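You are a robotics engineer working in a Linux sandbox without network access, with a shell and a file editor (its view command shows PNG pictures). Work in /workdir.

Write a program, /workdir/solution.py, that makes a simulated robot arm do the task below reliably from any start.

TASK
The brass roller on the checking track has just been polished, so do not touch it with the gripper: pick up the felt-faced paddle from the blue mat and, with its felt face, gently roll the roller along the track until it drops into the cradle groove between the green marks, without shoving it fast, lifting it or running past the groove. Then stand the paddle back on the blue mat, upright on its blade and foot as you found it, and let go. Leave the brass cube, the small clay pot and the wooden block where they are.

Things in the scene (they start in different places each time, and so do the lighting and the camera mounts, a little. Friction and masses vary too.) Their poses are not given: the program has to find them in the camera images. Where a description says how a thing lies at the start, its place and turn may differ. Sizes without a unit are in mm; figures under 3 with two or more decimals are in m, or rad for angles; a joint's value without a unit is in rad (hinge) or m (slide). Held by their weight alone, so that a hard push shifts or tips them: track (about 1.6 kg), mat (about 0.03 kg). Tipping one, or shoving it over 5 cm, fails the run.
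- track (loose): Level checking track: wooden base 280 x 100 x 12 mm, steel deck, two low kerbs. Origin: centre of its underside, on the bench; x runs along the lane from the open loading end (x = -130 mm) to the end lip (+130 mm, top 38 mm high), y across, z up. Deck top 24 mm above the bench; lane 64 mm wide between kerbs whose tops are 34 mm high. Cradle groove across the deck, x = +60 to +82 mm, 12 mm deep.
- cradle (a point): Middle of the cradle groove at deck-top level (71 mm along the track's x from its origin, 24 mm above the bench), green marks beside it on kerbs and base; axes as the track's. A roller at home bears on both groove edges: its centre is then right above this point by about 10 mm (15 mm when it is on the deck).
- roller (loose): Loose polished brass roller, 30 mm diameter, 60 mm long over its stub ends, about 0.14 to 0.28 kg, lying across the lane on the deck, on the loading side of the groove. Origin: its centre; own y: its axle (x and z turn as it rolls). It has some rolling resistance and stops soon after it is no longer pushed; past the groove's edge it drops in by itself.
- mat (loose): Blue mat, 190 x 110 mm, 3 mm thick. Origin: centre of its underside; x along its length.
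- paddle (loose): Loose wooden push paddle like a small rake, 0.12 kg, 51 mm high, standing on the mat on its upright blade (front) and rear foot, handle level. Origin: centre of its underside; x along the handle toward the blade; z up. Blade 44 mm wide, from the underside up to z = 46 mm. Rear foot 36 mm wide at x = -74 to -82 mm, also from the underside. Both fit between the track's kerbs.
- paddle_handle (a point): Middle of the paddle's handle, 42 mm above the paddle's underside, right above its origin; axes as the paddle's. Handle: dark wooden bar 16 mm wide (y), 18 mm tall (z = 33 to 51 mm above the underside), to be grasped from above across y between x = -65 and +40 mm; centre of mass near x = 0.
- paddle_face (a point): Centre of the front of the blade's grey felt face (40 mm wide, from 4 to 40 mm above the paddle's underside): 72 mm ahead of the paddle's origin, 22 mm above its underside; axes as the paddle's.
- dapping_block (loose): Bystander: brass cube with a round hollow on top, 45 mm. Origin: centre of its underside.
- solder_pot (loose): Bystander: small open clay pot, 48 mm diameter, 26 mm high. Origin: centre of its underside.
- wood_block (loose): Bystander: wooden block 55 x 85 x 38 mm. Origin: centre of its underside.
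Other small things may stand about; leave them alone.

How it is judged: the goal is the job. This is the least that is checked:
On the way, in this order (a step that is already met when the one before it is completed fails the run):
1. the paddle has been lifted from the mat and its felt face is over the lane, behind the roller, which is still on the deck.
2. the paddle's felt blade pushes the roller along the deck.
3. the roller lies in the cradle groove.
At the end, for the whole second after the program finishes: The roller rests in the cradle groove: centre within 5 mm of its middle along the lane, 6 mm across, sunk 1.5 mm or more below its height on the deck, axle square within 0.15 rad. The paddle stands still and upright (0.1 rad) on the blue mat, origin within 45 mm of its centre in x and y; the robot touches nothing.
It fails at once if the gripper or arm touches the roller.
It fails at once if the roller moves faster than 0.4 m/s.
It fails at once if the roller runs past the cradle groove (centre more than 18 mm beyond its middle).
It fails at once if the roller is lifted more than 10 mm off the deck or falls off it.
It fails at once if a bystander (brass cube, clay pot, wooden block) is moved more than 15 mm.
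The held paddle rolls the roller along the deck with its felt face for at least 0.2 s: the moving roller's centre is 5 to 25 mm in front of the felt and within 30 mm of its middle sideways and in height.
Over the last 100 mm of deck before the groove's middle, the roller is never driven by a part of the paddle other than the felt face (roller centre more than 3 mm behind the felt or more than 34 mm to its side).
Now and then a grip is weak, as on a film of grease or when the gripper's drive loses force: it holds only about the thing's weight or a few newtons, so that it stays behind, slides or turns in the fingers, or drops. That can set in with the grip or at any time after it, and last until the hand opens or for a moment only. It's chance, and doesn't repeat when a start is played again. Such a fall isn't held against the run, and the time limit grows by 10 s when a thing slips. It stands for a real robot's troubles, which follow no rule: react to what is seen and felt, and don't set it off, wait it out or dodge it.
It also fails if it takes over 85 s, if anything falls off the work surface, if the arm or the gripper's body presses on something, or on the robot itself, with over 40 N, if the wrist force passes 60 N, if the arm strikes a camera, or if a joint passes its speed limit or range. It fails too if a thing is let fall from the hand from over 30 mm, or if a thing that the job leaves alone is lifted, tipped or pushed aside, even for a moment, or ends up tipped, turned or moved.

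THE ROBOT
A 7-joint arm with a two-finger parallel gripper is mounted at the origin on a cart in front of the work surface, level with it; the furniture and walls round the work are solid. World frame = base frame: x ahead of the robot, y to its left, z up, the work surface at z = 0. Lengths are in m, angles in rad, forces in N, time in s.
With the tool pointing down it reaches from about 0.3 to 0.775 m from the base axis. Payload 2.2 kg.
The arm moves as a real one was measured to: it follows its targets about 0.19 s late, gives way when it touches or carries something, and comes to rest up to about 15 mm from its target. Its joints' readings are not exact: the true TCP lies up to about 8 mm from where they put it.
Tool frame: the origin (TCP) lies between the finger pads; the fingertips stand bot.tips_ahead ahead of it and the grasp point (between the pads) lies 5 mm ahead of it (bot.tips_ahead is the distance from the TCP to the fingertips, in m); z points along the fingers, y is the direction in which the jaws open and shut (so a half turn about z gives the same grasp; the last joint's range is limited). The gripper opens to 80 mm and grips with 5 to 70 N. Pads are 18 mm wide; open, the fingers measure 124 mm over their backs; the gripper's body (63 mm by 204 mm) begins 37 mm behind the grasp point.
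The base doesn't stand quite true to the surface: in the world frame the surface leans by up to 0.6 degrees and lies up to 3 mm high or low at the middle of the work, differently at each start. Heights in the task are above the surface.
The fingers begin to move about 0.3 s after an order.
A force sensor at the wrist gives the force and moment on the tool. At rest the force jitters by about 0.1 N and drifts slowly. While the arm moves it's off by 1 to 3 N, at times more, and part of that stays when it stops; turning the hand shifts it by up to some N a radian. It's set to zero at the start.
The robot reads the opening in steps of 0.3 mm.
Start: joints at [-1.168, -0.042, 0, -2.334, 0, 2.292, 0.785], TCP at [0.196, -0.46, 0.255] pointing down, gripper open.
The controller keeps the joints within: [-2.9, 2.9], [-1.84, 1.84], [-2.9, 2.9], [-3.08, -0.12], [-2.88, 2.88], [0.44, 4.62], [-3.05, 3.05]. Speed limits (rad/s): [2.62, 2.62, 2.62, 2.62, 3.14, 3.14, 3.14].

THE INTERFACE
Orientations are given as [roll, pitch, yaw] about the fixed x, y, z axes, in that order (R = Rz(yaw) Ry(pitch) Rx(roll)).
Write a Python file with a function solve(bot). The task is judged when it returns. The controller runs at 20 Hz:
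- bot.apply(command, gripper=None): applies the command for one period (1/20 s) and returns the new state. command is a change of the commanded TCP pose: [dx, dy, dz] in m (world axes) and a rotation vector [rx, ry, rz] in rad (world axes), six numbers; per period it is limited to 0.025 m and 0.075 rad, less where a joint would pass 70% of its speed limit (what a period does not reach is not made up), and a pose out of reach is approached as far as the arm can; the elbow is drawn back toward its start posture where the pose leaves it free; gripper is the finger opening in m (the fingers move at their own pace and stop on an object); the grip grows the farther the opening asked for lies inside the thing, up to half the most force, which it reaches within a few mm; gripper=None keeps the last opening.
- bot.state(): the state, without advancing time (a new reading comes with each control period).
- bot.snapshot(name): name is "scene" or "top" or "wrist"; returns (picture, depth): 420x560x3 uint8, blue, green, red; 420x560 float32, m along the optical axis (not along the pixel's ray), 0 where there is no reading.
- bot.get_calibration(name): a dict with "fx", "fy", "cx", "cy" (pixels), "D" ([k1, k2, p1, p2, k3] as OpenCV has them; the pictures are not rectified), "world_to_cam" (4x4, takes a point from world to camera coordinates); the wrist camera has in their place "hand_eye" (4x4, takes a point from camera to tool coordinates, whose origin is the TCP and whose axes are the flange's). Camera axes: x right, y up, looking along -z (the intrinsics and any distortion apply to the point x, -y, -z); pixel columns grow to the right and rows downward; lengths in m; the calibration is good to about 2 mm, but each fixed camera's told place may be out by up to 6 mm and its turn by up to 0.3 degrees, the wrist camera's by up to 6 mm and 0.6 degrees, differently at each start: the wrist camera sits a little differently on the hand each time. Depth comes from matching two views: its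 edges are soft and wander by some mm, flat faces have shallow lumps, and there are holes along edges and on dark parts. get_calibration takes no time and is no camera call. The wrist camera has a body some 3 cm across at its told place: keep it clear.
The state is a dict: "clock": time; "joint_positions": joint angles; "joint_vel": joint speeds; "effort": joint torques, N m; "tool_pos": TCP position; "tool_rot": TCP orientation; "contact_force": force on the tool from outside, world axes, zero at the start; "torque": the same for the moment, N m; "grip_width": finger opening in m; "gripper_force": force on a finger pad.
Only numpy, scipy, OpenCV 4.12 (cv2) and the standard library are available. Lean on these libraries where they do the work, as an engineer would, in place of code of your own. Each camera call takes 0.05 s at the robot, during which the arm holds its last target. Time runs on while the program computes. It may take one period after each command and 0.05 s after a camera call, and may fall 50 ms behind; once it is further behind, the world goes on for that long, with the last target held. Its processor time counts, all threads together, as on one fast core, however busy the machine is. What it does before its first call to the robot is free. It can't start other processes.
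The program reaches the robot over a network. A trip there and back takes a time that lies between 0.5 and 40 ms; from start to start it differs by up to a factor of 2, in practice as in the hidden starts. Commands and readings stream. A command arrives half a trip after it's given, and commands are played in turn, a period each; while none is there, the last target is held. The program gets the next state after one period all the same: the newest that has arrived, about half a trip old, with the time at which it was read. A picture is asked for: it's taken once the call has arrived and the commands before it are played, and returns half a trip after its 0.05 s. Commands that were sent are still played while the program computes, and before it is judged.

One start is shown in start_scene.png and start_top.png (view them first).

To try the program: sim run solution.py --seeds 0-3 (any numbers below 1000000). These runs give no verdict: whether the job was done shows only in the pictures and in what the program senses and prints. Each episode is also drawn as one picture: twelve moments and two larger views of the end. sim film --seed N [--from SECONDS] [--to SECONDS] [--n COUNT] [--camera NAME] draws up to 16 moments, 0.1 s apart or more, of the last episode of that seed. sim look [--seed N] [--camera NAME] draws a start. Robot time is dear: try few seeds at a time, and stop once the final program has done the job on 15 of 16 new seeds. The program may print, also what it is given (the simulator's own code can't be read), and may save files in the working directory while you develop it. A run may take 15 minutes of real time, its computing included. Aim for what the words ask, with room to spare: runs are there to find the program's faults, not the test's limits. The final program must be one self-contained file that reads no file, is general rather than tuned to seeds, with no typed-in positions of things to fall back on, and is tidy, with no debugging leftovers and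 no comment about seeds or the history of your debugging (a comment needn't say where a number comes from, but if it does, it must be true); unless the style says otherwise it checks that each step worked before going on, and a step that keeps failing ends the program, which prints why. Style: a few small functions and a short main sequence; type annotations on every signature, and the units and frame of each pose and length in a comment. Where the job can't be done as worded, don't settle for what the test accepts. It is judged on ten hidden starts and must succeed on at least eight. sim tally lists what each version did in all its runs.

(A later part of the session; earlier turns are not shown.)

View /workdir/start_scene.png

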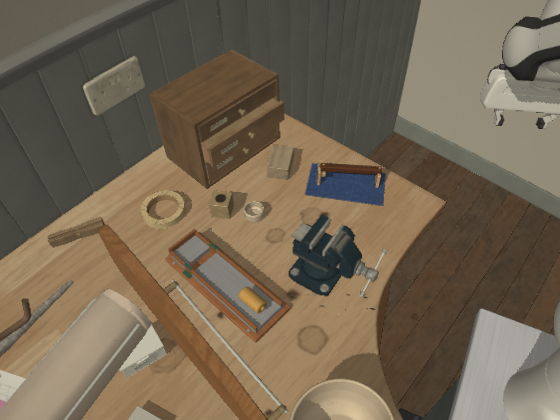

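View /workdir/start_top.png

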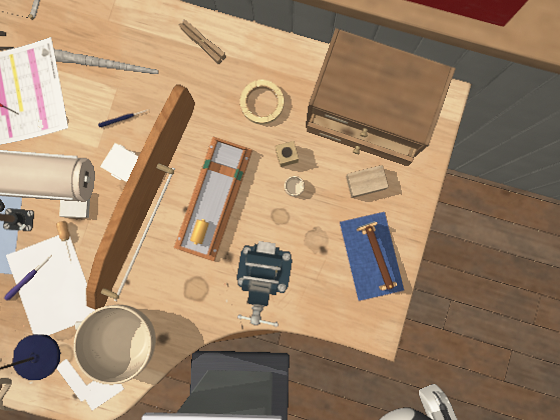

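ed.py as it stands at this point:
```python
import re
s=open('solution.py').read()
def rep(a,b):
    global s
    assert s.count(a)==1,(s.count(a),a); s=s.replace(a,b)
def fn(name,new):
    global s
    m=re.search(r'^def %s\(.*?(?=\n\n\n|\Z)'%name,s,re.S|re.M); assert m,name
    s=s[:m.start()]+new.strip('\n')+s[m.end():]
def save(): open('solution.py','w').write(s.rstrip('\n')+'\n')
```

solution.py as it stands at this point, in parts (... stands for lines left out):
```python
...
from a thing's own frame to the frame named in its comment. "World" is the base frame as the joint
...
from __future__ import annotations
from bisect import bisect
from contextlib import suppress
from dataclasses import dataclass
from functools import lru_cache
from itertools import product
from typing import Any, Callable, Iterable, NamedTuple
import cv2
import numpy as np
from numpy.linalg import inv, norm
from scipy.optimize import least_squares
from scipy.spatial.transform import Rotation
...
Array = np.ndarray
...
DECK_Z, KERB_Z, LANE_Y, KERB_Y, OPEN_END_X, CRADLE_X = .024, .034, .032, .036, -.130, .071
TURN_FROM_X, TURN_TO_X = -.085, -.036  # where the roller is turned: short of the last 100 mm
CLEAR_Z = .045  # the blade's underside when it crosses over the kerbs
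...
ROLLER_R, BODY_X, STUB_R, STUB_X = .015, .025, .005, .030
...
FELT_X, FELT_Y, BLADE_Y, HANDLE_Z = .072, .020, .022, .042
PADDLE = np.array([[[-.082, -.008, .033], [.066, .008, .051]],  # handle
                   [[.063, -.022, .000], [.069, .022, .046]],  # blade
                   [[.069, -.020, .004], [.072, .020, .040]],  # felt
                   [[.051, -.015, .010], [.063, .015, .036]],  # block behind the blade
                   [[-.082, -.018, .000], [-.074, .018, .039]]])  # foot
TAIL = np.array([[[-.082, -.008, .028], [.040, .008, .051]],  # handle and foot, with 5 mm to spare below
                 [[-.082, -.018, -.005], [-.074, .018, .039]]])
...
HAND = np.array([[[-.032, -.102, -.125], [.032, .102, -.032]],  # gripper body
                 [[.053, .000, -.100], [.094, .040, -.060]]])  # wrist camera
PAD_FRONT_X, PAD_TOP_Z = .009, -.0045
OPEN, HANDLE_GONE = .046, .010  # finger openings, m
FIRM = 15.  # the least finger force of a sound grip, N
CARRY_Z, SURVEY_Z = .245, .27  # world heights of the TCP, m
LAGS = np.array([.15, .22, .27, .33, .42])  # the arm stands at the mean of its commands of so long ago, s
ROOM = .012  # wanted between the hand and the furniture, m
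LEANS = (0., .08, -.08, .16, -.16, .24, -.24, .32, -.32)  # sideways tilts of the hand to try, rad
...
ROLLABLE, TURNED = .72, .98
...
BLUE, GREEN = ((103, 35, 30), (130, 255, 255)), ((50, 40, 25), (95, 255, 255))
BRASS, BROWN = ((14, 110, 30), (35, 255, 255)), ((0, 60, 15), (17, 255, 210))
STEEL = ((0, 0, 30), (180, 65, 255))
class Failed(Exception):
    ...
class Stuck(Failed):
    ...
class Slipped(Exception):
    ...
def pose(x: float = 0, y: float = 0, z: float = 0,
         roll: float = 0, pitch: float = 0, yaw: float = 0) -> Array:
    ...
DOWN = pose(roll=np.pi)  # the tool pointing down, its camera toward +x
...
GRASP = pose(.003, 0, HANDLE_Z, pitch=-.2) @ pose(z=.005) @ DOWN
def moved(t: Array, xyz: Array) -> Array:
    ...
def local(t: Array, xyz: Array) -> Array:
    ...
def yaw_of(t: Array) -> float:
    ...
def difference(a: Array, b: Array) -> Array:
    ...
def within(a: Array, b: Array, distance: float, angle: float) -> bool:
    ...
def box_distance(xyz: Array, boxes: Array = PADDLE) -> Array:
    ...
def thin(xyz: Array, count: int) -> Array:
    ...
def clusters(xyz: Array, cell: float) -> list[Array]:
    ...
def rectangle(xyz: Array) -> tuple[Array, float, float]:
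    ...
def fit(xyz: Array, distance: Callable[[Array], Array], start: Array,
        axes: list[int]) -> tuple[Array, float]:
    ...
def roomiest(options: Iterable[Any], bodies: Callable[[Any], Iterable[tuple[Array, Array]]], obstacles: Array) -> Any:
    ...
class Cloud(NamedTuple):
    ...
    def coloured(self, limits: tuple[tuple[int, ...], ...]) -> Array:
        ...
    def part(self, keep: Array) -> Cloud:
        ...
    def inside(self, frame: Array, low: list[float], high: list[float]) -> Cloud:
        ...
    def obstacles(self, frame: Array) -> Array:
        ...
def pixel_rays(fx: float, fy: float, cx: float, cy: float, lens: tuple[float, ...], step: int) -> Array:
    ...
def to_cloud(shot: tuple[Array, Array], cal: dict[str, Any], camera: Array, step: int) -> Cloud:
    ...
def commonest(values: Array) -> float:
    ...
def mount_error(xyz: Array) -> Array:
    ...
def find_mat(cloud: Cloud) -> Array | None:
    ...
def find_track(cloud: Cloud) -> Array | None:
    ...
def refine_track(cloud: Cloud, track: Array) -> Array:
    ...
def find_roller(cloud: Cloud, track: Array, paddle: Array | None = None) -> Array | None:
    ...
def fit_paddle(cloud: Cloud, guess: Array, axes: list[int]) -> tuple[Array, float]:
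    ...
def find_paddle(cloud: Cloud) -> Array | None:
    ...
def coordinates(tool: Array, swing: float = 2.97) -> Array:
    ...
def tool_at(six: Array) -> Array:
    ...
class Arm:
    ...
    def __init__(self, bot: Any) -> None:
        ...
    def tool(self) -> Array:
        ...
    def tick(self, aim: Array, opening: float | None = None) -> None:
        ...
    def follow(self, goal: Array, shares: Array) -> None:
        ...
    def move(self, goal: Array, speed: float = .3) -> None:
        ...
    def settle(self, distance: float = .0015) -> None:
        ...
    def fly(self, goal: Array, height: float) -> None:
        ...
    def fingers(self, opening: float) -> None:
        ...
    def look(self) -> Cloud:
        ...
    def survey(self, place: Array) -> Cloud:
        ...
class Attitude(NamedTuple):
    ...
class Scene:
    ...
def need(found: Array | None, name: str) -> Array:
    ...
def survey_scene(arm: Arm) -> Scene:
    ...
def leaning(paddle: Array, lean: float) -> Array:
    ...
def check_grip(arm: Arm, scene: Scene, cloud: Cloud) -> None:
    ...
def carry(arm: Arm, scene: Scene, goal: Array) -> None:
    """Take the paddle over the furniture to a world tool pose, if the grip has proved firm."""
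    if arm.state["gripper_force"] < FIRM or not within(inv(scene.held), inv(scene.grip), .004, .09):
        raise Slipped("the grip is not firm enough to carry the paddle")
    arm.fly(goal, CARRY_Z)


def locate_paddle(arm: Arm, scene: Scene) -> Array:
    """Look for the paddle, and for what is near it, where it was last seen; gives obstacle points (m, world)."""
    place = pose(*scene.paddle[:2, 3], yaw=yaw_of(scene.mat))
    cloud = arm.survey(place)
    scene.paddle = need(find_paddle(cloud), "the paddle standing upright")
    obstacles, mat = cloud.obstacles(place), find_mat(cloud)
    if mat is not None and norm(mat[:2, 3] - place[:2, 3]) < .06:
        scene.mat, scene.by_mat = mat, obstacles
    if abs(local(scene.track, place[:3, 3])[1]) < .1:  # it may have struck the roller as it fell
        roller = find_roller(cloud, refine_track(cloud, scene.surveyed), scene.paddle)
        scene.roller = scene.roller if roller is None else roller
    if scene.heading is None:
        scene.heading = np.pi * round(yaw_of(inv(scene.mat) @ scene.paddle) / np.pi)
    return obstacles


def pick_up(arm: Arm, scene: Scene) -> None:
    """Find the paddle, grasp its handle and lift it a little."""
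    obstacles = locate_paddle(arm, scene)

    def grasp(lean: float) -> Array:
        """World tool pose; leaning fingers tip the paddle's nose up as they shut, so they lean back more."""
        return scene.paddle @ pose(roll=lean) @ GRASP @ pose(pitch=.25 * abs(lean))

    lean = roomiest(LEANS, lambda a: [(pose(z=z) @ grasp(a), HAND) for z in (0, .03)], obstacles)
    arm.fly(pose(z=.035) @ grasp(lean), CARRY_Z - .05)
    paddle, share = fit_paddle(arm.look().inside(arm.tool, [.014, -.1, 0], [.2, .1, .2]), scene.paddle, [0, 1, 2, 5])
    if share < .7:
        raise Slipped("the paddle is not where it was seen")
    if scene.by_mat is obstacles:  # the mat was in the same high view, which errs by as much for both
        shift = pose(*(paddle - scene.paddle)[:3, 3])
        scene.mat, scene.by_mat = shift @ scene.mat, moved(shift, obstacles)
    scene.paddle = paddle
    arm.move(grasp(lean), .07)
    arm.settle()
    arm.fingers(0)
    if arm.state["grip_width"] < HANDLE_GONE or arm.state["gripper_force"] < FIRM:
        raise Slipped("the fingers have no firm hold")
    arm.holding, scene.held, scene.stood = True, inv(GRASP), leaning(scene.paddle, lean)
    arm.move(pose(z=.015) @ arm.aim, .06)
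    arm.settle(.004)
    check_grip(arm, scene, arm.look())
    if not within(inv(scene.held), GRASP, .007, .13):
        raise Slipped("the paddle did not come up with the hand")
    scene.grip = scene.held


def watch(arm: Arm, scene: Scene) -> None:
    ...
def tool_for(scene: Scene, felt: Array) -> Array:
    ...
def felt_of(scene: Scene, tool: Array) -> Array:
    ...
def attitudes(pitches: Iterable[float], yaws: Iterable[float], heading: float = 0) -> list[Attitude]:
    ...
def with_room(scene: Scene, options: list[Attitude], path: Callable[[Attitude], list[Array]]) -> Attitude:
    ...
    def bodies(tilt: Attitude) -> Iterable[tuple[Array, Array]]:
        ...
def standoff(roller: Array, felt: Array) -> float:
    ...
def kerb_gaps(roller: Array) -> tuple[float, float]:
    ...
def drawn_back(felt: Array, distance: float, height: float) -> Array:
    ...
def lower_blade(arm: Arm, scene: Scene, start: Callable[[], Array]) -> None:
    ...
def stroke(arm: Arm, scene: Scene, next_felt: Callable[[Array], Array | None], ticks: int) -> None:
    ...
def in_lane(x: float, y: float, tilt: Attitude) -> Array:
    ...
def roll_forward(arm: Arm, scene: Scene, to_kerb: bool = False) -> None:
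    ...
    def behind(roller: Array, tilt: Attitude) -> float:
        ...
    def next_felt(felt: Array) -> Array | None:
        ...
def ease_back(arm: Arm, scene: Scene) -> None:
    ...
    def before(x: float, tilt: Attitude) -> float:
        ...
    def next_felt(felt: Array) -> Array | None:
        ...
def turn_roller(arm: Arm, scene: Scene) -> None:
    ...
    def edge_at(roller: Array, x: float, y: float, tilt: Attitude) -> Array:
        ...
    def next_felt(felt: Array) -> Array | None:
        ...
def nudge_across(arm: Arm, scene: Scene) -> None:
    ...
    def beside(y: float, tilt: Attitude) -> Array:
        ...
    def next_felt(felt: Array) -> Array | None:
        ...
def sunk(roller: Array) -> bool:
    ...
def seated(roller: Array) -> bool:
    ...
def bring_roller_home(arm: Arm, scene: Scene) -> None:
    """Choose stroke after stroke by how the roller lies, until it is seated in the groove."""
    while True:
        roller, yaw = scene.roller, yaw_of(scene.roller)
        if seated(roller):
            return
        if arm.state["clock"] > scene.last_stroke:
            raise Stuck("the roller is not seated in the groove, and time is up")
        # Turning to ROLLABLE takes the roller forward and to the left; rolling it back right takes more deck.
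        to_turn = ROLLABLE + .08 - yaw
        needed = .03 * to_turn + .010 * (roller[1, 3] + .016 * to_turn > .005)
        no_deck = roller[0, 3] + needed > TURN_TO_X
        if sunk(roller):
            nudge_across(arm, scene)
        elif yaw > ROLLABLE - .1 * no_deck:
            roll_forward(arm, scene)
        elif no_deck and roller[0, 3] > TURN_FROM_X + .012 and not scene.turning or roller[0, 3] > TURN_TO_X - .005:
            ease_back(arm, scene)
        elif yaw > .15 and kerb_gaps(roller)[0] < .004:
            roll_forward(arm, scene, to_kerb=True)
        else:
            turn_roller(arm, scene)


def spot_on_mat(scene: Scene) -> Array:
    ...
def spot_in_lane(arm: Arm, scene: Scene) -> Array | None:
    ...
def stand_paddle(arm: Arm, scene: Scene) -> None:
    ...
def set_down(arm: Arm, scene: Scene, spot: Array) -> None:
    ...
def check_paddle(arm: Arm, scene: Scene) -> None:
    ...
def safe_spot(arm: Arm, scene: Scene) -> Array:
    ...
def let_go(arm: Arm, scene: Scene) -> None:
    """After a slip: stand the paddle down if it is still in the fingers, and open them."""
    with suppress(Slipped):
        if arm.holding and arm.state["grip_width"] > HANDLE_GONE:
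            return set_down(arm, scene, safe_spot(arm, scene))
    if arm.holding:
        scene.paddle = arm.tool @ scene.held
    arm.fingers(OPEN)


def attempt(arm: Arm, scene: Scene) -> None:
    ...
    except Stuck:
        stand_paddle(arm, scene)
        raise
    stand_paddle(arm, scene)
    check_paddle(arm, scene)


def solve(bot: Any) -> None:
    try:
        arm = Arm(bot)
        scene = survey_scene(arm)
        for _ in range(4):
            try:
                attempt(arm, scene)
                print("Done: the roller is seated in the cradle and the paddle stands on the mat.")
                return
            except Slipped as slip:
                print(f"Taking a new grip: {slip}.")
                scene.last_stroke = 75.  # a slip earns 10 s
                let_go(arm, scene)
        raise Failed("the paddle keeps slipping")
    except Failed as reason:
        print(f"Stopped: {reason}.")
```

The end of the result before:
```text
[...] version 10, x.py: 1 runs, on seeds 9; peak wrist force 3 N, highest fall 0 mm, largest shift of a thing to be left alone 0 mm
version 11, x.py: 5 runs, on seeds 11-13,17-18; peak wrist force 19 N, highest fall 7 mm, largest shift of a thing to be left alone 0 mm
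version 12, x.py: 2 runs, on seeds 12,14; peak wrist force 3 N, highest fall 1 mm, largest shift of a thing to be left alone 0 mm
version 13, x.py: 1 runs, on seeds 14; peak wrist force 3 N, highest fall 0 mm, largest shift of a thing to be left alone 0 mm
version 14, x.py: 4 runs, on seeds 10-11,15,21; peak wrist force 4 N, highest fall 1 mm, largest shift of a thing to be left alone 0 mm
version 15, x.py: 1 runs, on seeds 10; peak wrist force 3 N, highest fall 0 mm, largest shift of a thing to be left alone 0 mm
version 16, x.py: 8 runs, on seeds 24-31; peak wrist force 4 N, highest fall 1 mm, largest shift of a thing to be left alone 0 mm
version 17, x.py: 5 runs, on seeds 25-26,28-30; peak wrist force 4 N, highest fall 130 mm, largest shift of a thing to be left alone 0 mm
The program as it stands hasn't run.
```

```bash
cd /workdir && sim film --seed 26 --from 11.5 --to 17 --n 12 --camera scene; ls -t pics | head -3
```

```text
picture: /workdir/pics/part_6_26.png
part_6_26.png
film_73_30.png
film_73_29.png
```

View /workdir/pics/part_6_26.png

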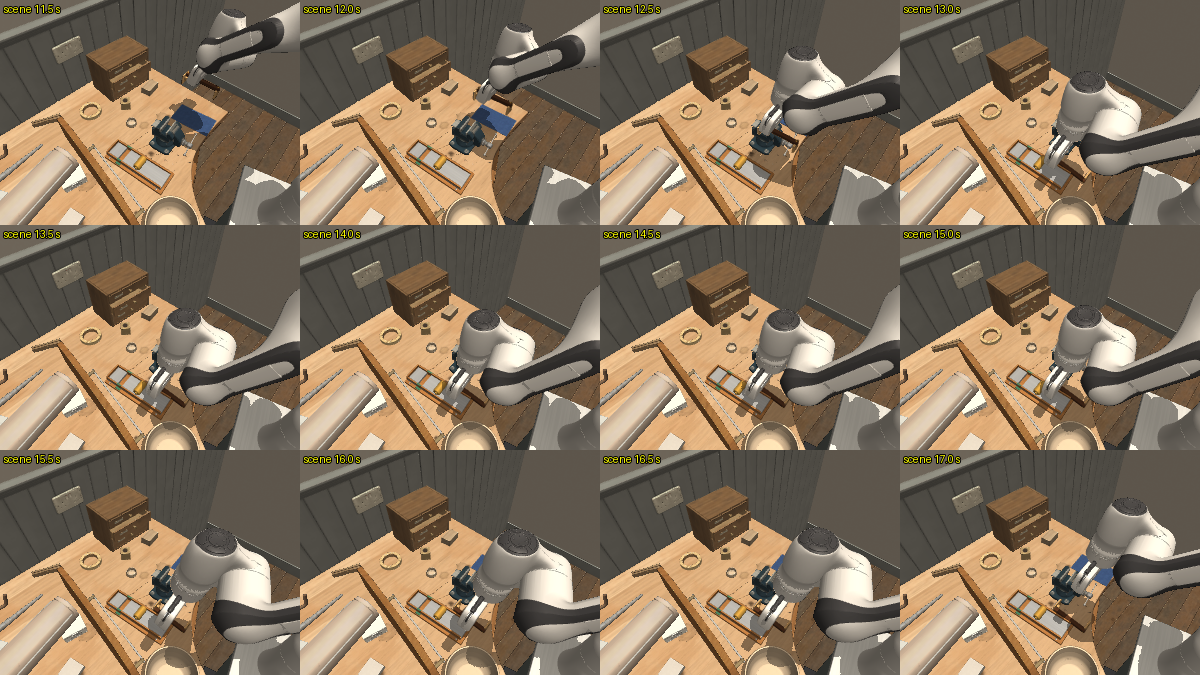

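```bash
cd /workdir && sim film --seed 26 --from 12.3 --to 24 --n 16 --camera scene; sim film --seed 26 --from 12.3 --to 24 --n 16 --camera wrist; ls -t pics | head -3
```

```text
picture: /workdir/pics/part_7_26.png
picture: /workdir/pics/part_8_26.png
part_8_26.png
part_7_26.png
part_6_26.png
```

View /workdir/pics/part_7_26.png

View /workdir/pics/part_8_26.png

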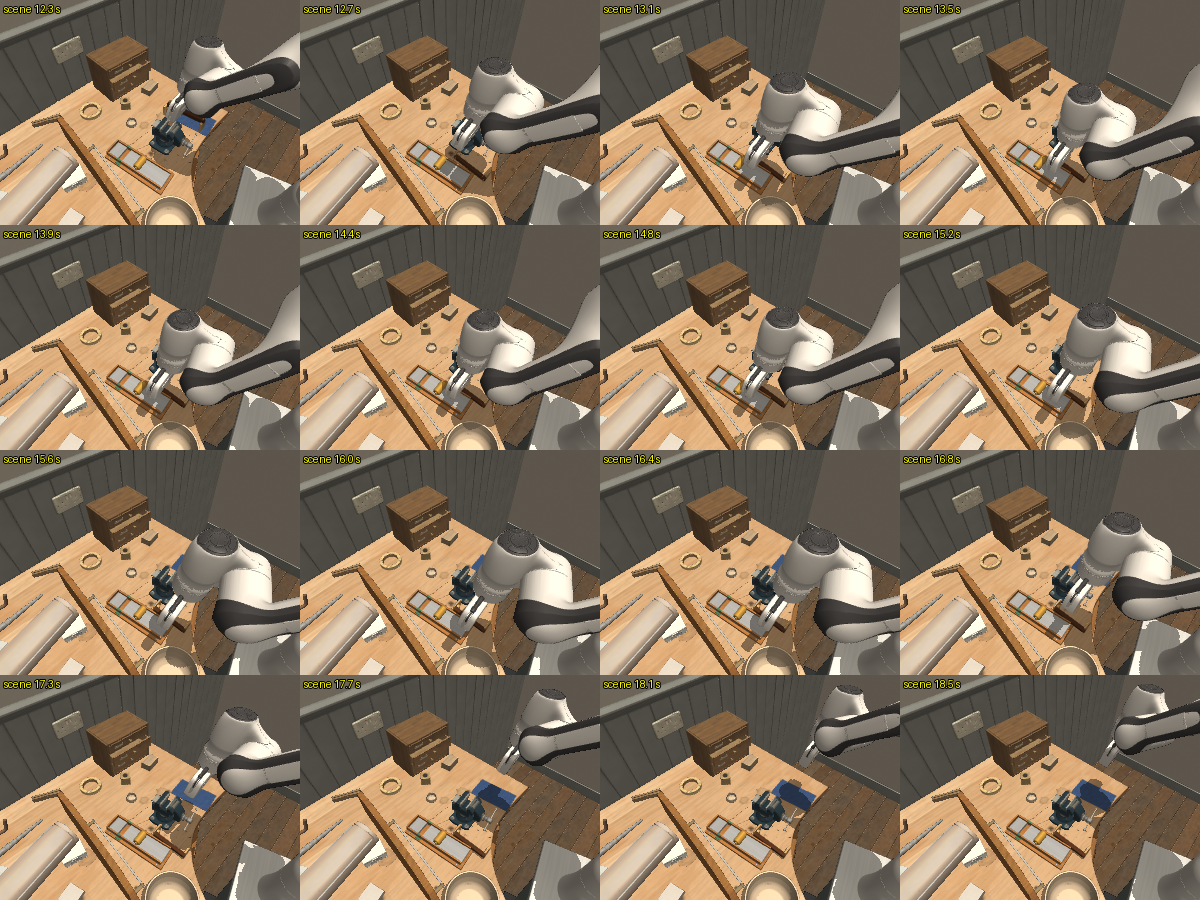

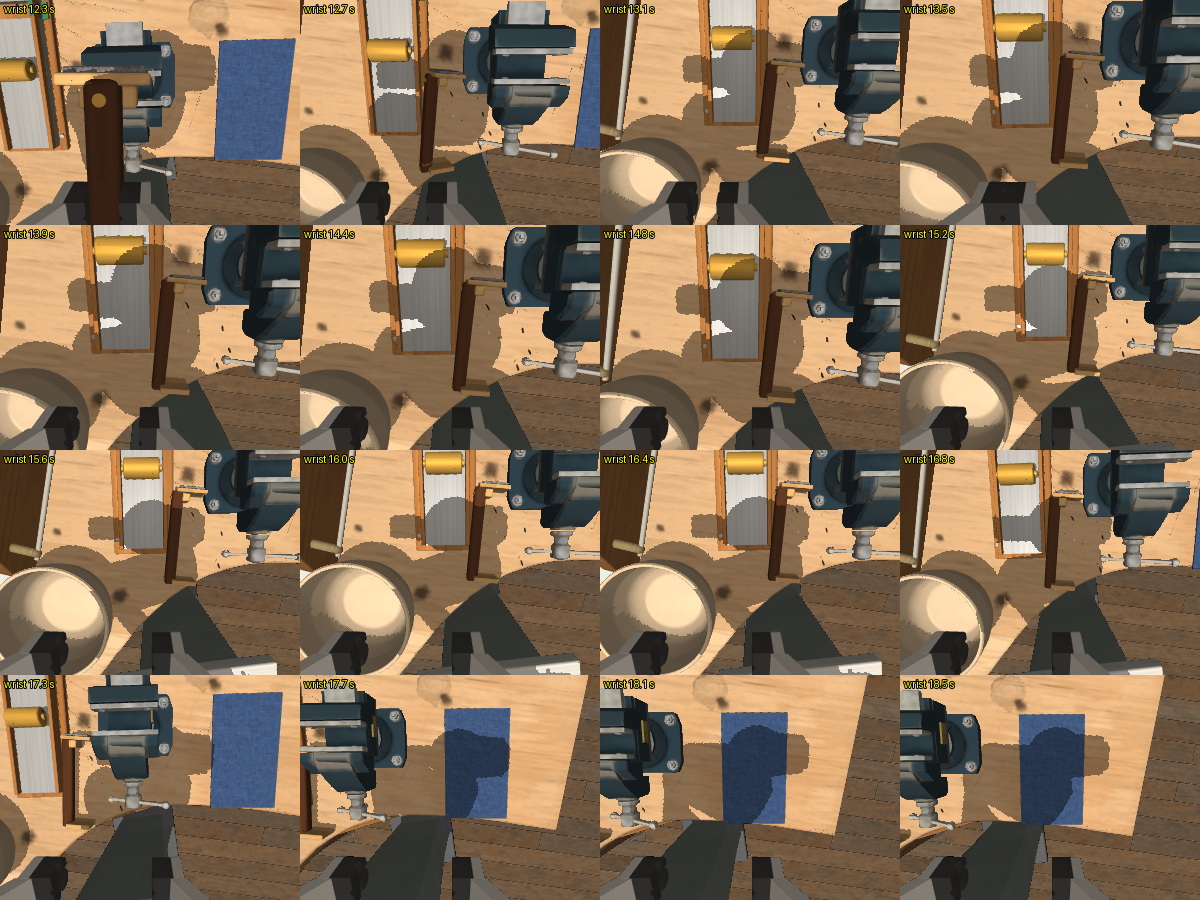

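```bash
cd /workdir && python3 - <<'E'
import ed; from ed import *
fn('locate_paddle','''
def locate_paddle(arm: Arm, scene: Scene) -> tuple[Array, Array | None]:
    """Look for the paddle where it was last seen.

    Gives the obstacle points round it (m, world) and, if it stands on the mat, the mat's world pose.
    """
    place = pose(*scene.paddle[:2, 3], yaw=yaw_of(scene.mat))
    cloud = arm.survey(place)
    scene.paddle, mat = need(find_paddle(cloud), "the paddle standing upright"), find_mat(cloud)
    if abs(local(scene.track, place[:3, 3])[1]) < .1:  # it may have struck the roller as it fell
        roller = find_roller(cloud, refine_track(cloud, scene.surveyed), scene.paddle)
        scene.roller = scene.roller if roller is None else roller
    if scene.heading is None:
        scene.heading = np.pi * round(yaw_of(inv(scene.mat) @ scene.paddle) / np.pi)
    on_mat = mat is not None and norm(mat[:2, 3] - place[:2, 3]) < .06
    return cloud.obstacles(place), mat if on_mat else None
''')
rep("    obstacles = locate_paddle(arm, scene)\n","    obstacles, mat = locate_paddle(arm, scene)\n")
rep("""    if scene.by_mat is obstacles:  # the mat was in the same high view, which errs by as much for both
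        shift = pose(*(paddle - scene.paddle)[:3, 3])
        scene.mat, scene.by_mat = shift @ scene.mat, moved(shift, obstacles)
""","""    if mat is not None:  # it was in the same high view as the paddle, which errs by as much for both
        shift = pose(*(paddle - scene.paddle)[:3, 3])
        scene.mat, scene.by_mat = shift @ mat, moved(shift, obstacles)
""")
rep("""    while True:
        roller, yaw = scene.roller, yaw_of(scene.roller)
        if seated(roller):
            return
""","""    while not seated(scene.roller):
        roller, yaw = scene.roller, yaw_of(scene.roller)
""")
rep("""        elif no_deck and roller[0, 3] > TURN_FROM_X + .012 and not scene.turning or roller[0, 3] > TURN_TO_X - .005:
""","""        elif roller[0, 3] > (TURN_FROM_X + .012 if no_deck and not scene.turning else TURN_TO_X - .005):
""")
rep("""            return set_down(arm, scene, safe_spot(arm, scene))
    if arm.holding:
        scene.paddle = arm.tool @ scene.held
    arm.fingers(OPEN)
""","""            set_down(arm, scene, safe_spot(arm, scene))
            return
    if arm.holding:
        scene.paddle = arm.tool @ scene.held
    arm.fingers(OPEN)
""")
rep("""                print("Done: the roller is seated in the cradle and the paddle stands on the mat.")
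""","""                print(f"Done in {arm.state['clock']:.0f} s: the roller is in the cradle, the paddle on the mat.")
""")
rep("""def solve(bot: Any) -> None:
""","""def solve(bot: Any) -> None:
    \"\"\"Do the job, with a new grip after each slip, and print how it ended.\"\"\"
""")
save()
E
python3 -m pyflakes solution.py 2>&1 | head; awk 'length>120' solution.py; python3 - <<'E'
import ast,re
s=open('/workdir/solution.py').read(); t=ast.parse(s)
for n in ast.walk(t):
    if isinstance(n,ast.FunctionDef):
        if n.returns is None or any(a.annotation is None and a.arg!='self' for a in n.args.args): print('unannot',n.name)
names=[n.name for n in ast.walk(t) if isinstance(n,(ast.FunctionDef,ast.ClassDef))]+[x.id for n in t.body if isinstance(n,ast.Assign) for tg in n.targets for x in ast.walk(tg) if isinstance(x,ast.Name)]+[a.asname or a.name for n in t.body if isinstance(n,(ast.Import,ast.ImportFrom)) for a in n.names]
print([n for n in names if len(re.findall(r'\b%s\b'%n,s))<2])
E
sim run solution.py --seeds 100-103
```

```text
['solve', '__init__', 'annotations']
seed 100: ran (31.4 s)
  peaks (forces smoothed over 0.04 s; joint_speed as a share of its limit): {'wrist_N': 3.56, 'joint_speed': 0.3}
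  printed:
    Done in 30 s: the roller is in the cradle, the paddle on the mat.
seed 101: ran (32.87 s)
  peaks (forces smoothed over 0.04 s; joint_speed as a share of its limit): {'wrist_N': 2.98, 'joint_speed': 0.32}
  printed:
    Done in 32 s: the roller is in the cradle, the paddle on the mat.
seed 102: ran (32.49 s, 0.15 s of it while the program computed)
  peaks (forces smoothed over 0.04 s; joint_speed as a share of its limit): {'wrist_N': 2.96, 'joint_speed': 0.27}
  printed:
    Done in 31 s: the roller is in the cradle, the paddle on the mat.
seed 103: ran (31.41 s, 0.07 s of it while the program computed)
  peaks (forces smoothed over 0.04 s; joint_speed as a share of its limit): {'wrist_N': 2.83, 'joint_speed': 0.34}
  printed:
    Done in 30 s: the roller is in the cradle, the paddle on the mat.
seed 100 drawn, picture: /workdir/pics/film_77_100.png
seed 101 drawn, picture: /workdir/pics/film_77_101.png
seed 102 drawn, picture: /workdir/pics/film_77_102.png
seed 103 drawn, picture: /workdir/pics/film_77_103.png
4 run
```

View /workdir/pics/film_77_100.png

```bash
cd /workdir && sim run solution.py --seeds 104-107
```

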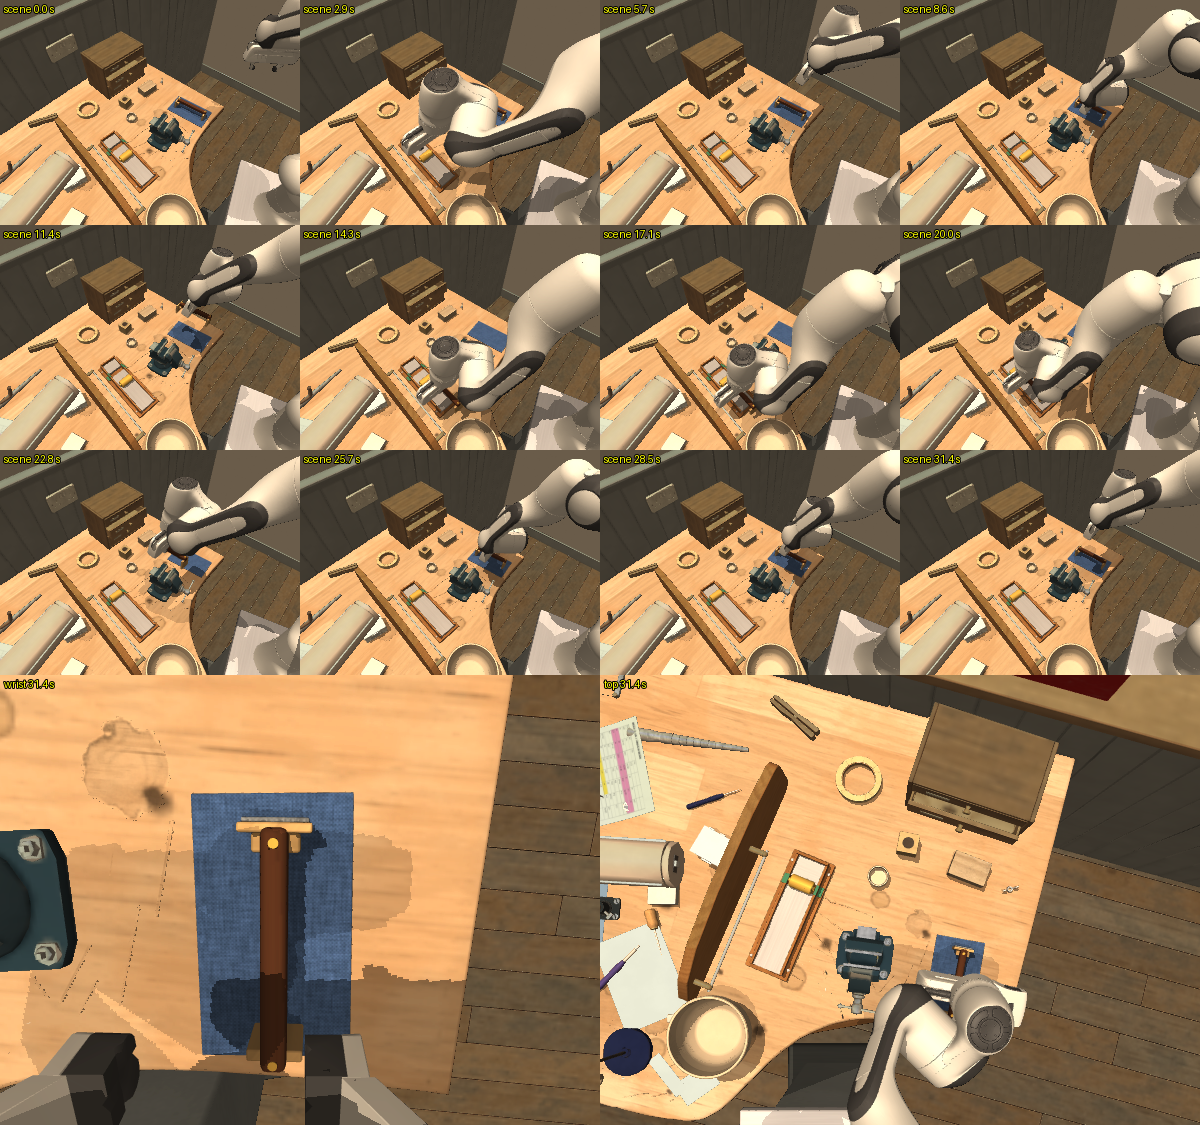

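```text
seed 104: ran (64.53 s, 0.18 s of it while the program computed)
  peaks (forces smoothed over 0.04 s; joint_speed as a share of its limit): {'wrist_N': 3.1, 'joint_speed': 0.65}
  printed:
    Done in 63 s: the roller is in the cradle, the paddle on the mat.
seed 105: ran (50.74 s, 0.22 s of it while the program computed)
  peaks (forces smoothed over 0.04 s; joint_speed as a share of its limit): {'wrist_N': 3.01, 'joint_speed': 0.63}
  printed:
    Done in 49 s: the roller is in the cradle, the paddle on the mat.
seed 106: ran (35.97 s)
  peaks (forces smoothed over 0.04 s; joint_speed as a share of its limit): {'wrist_N': 3.06, 'joint_speed': 0.62}
  printed:
    Done in 35 s: the roller is in the cradle, the paddle on the mat.
seed 107: ran (72.56 s, 0.47 s of it while the program computed)
  peaks (forces smoothed over 0.04 s; joint_speed as a share of its limit): {'wrist_N': 3.05, 'joint_speed': 0.64}
  printed:
    Done in 71 s: the roller is in the cradle, the paddle on the mat.
seed 104 drawn, picture: /workdir/pics/film_81_104.png
seed 105 drawn, picture: /workdir/pics/film_81_105.png
seed 106 drawn, picture: /workdir/pics/film_81_106.png
seed 107 drawn, picture: /workdir/pics/film_81_107.png
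4 run
```

```bash
cd /workdir && sim run solution.py --seeds 108-111 | grep -v drawn
```

```text
seed 108: ran (33.65 s, 0.17 s of it while the program computed)
  peaks (forces smoothed over 0.04 s; joint_speed as a share of its limit): {'wrist_N': 2.99, 'joint_speed': 0.31}
  printed:
    Done in 32 s: the roller is in the cradle, the paddle on the mat.
seed 109: ran (31.79 s, 0.28 s of it while the program computed)
  peaks (forces smoothed over 0.04 s; joint_speed as a share of its limit): {'wrist_N': 2.87, 'joint_speed': 0.31}
  printed:
    Done in 30 s: the roller is in the cradle, the paddle on the mat.
seed 110: ran (32.93 s)
  peaks (forces smoothed over 0.04 s; joint_speed as a share of its limit): {'wrist_N': 5.38, 'joint_speed': 0.56}
  printed:
    Done in 32 s: the roller is in the cradle, the paddle on the mat.
seed 111: ran (34.84 s, 0.07 s of it while the program computed)
  peaks (forces smoothed over 0.04 s; joint_speed as a share of its limit): {'wrist_N': 2.93, 'joint_speed': 0.55}
  printed:
    Done in 34 s: the roller is in the cradle, the paddle on the mat.
4 run
```

```bash
cd /workdir && sim run solution.py --seeds 112-115 | grep -v drawn; sim tally | tail -3
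```

```text
seed 112: ran (34.12 s)
  peaks (forces smoothed over 0.04 s; joint_speed as a share of its limit): {'wrist_N': 2.86, 'joint_speed': 0.4}
  printed:
    Done in 33 s: the roller is in the cradle, the paddle on the mat.
seed 113: ran (64.61 s, 0.07 s of it while the program computed)
  peaks (forces smoothed over 0.04 s; joint_speed as a share of its limit): {'wrist_N': 3.36, 'joint_speed': 0.7}
  printed:
    Done in 63 s: the roller is in the cradle, the paddle on the mat.
seed 114: ran (31.52 s)
  peaks (forces smoothed over 0.04 s; joint_speed as a share of its limit): {'wrist_N': 2.93, 'joint_speed': 0.33}
  printed:
    Done in 30 s: the roller is in the cradle, the paddle on the mat.
seed 115: ran (32.33 s, 0.09 s of it while the program computed)
  peaks (forces smoothed over 0.04 s; joint_speed as a share of its limit): {'wrist_N': 3.03, 'joint_speed': 0.33}
  printed:
    Done in 31 s: the roller is in the cradle, the paddle on the mat.
4 run
version 16, x.py: 8 runs, on seeds 24-31; peak wrist force 4 N, highest fall 1 mm, largest shift of a thing to be left alone 0 mm
version 17, x.py: 5 runs, on seeds 25-26,28-30; peak wrist force 4 N, highest fall 130 mm, largest shift of a thing to be left alone 0 mm
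version 18, solution.py as it stands: 16 runs, on seeds 100-115; peak wrist force 5 N, highest fall 1 mm, largest shift of a thing to be left alone 0 mm
```

```bash
cd /workdir && python3 - <<'E'
import cv2,glob,numpy as np,os
A=[];B=[]
for s in range(100,116):
    f=max(glob.glob(f'pics/film_*_{s}.png'),key=os.path.getmtime); im=cv2.imread(f)
    top=cv2.resize(im[800:1010,715:895],None,fx=1.65,fy=1.65,interpolation=cv2.INTER_CUBIC)
    w=cv2.resize(im[675:,:600],(300,225),interpolation=cv2.INTER_AREA)
    st=cv2.resize(im[115:205,85:185],(110,100)); top[-100:,-110:]=st
    for t in(top,w): cv2.putText(t,str(s),(4,22),0,.8,(0,0,255),2)
    A.append(top);B.append(w)
g=lambda L:np.vstack([np.hstack(L[i:i+4]) for i in range(0,16,4)])
cv2.imwrite('ends_top.png',g(A));cv2.imwrite('ends_wrist.png',g(B))
E
```

View /workdir/ends_top.png

View /workdir/ends_wrist.png

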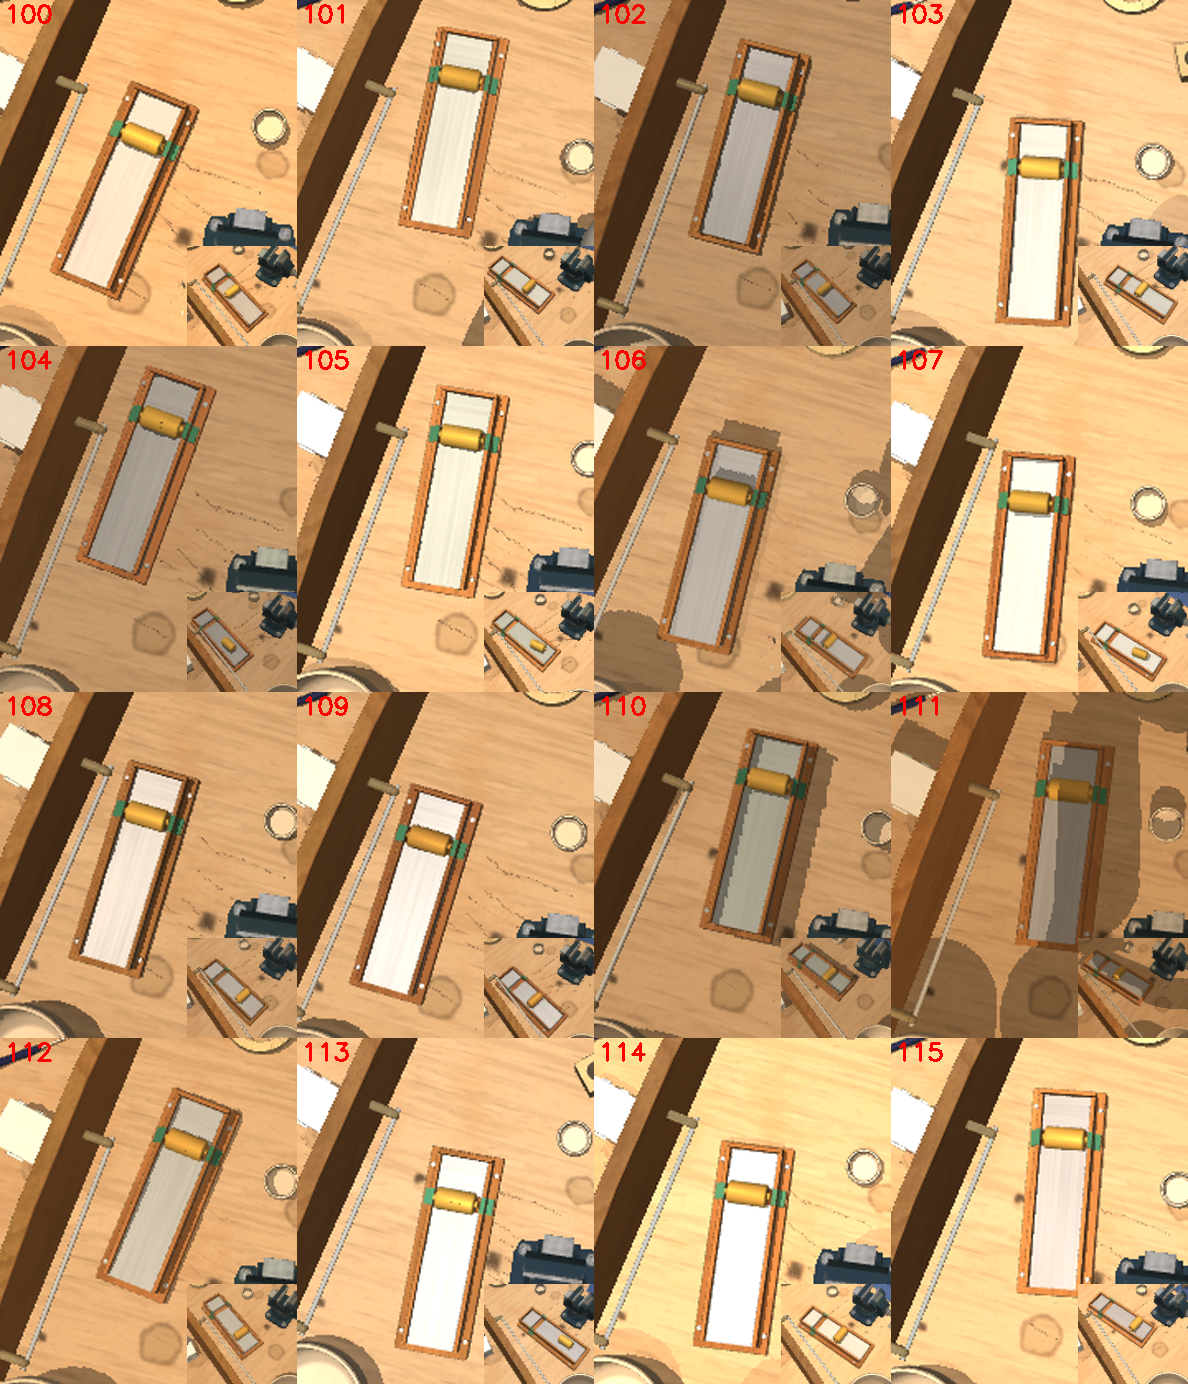

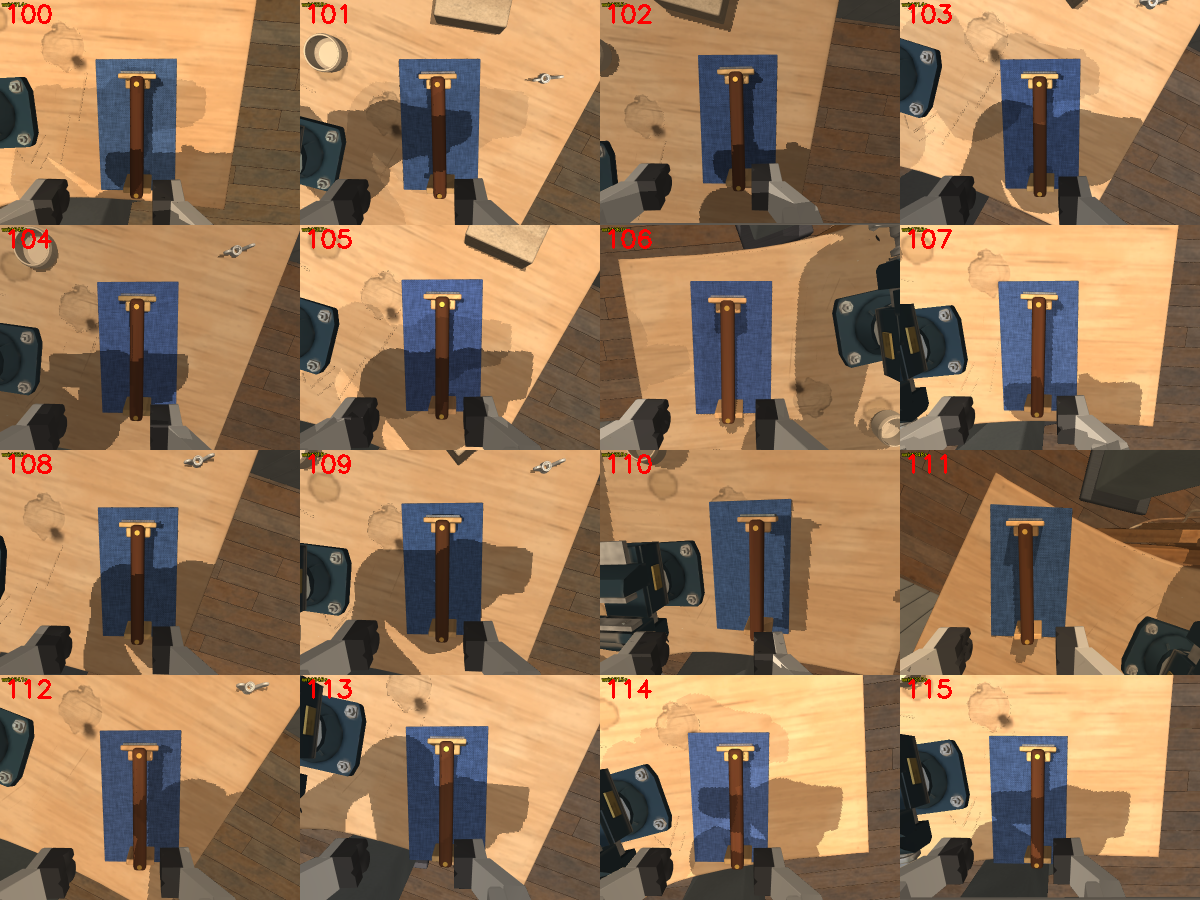

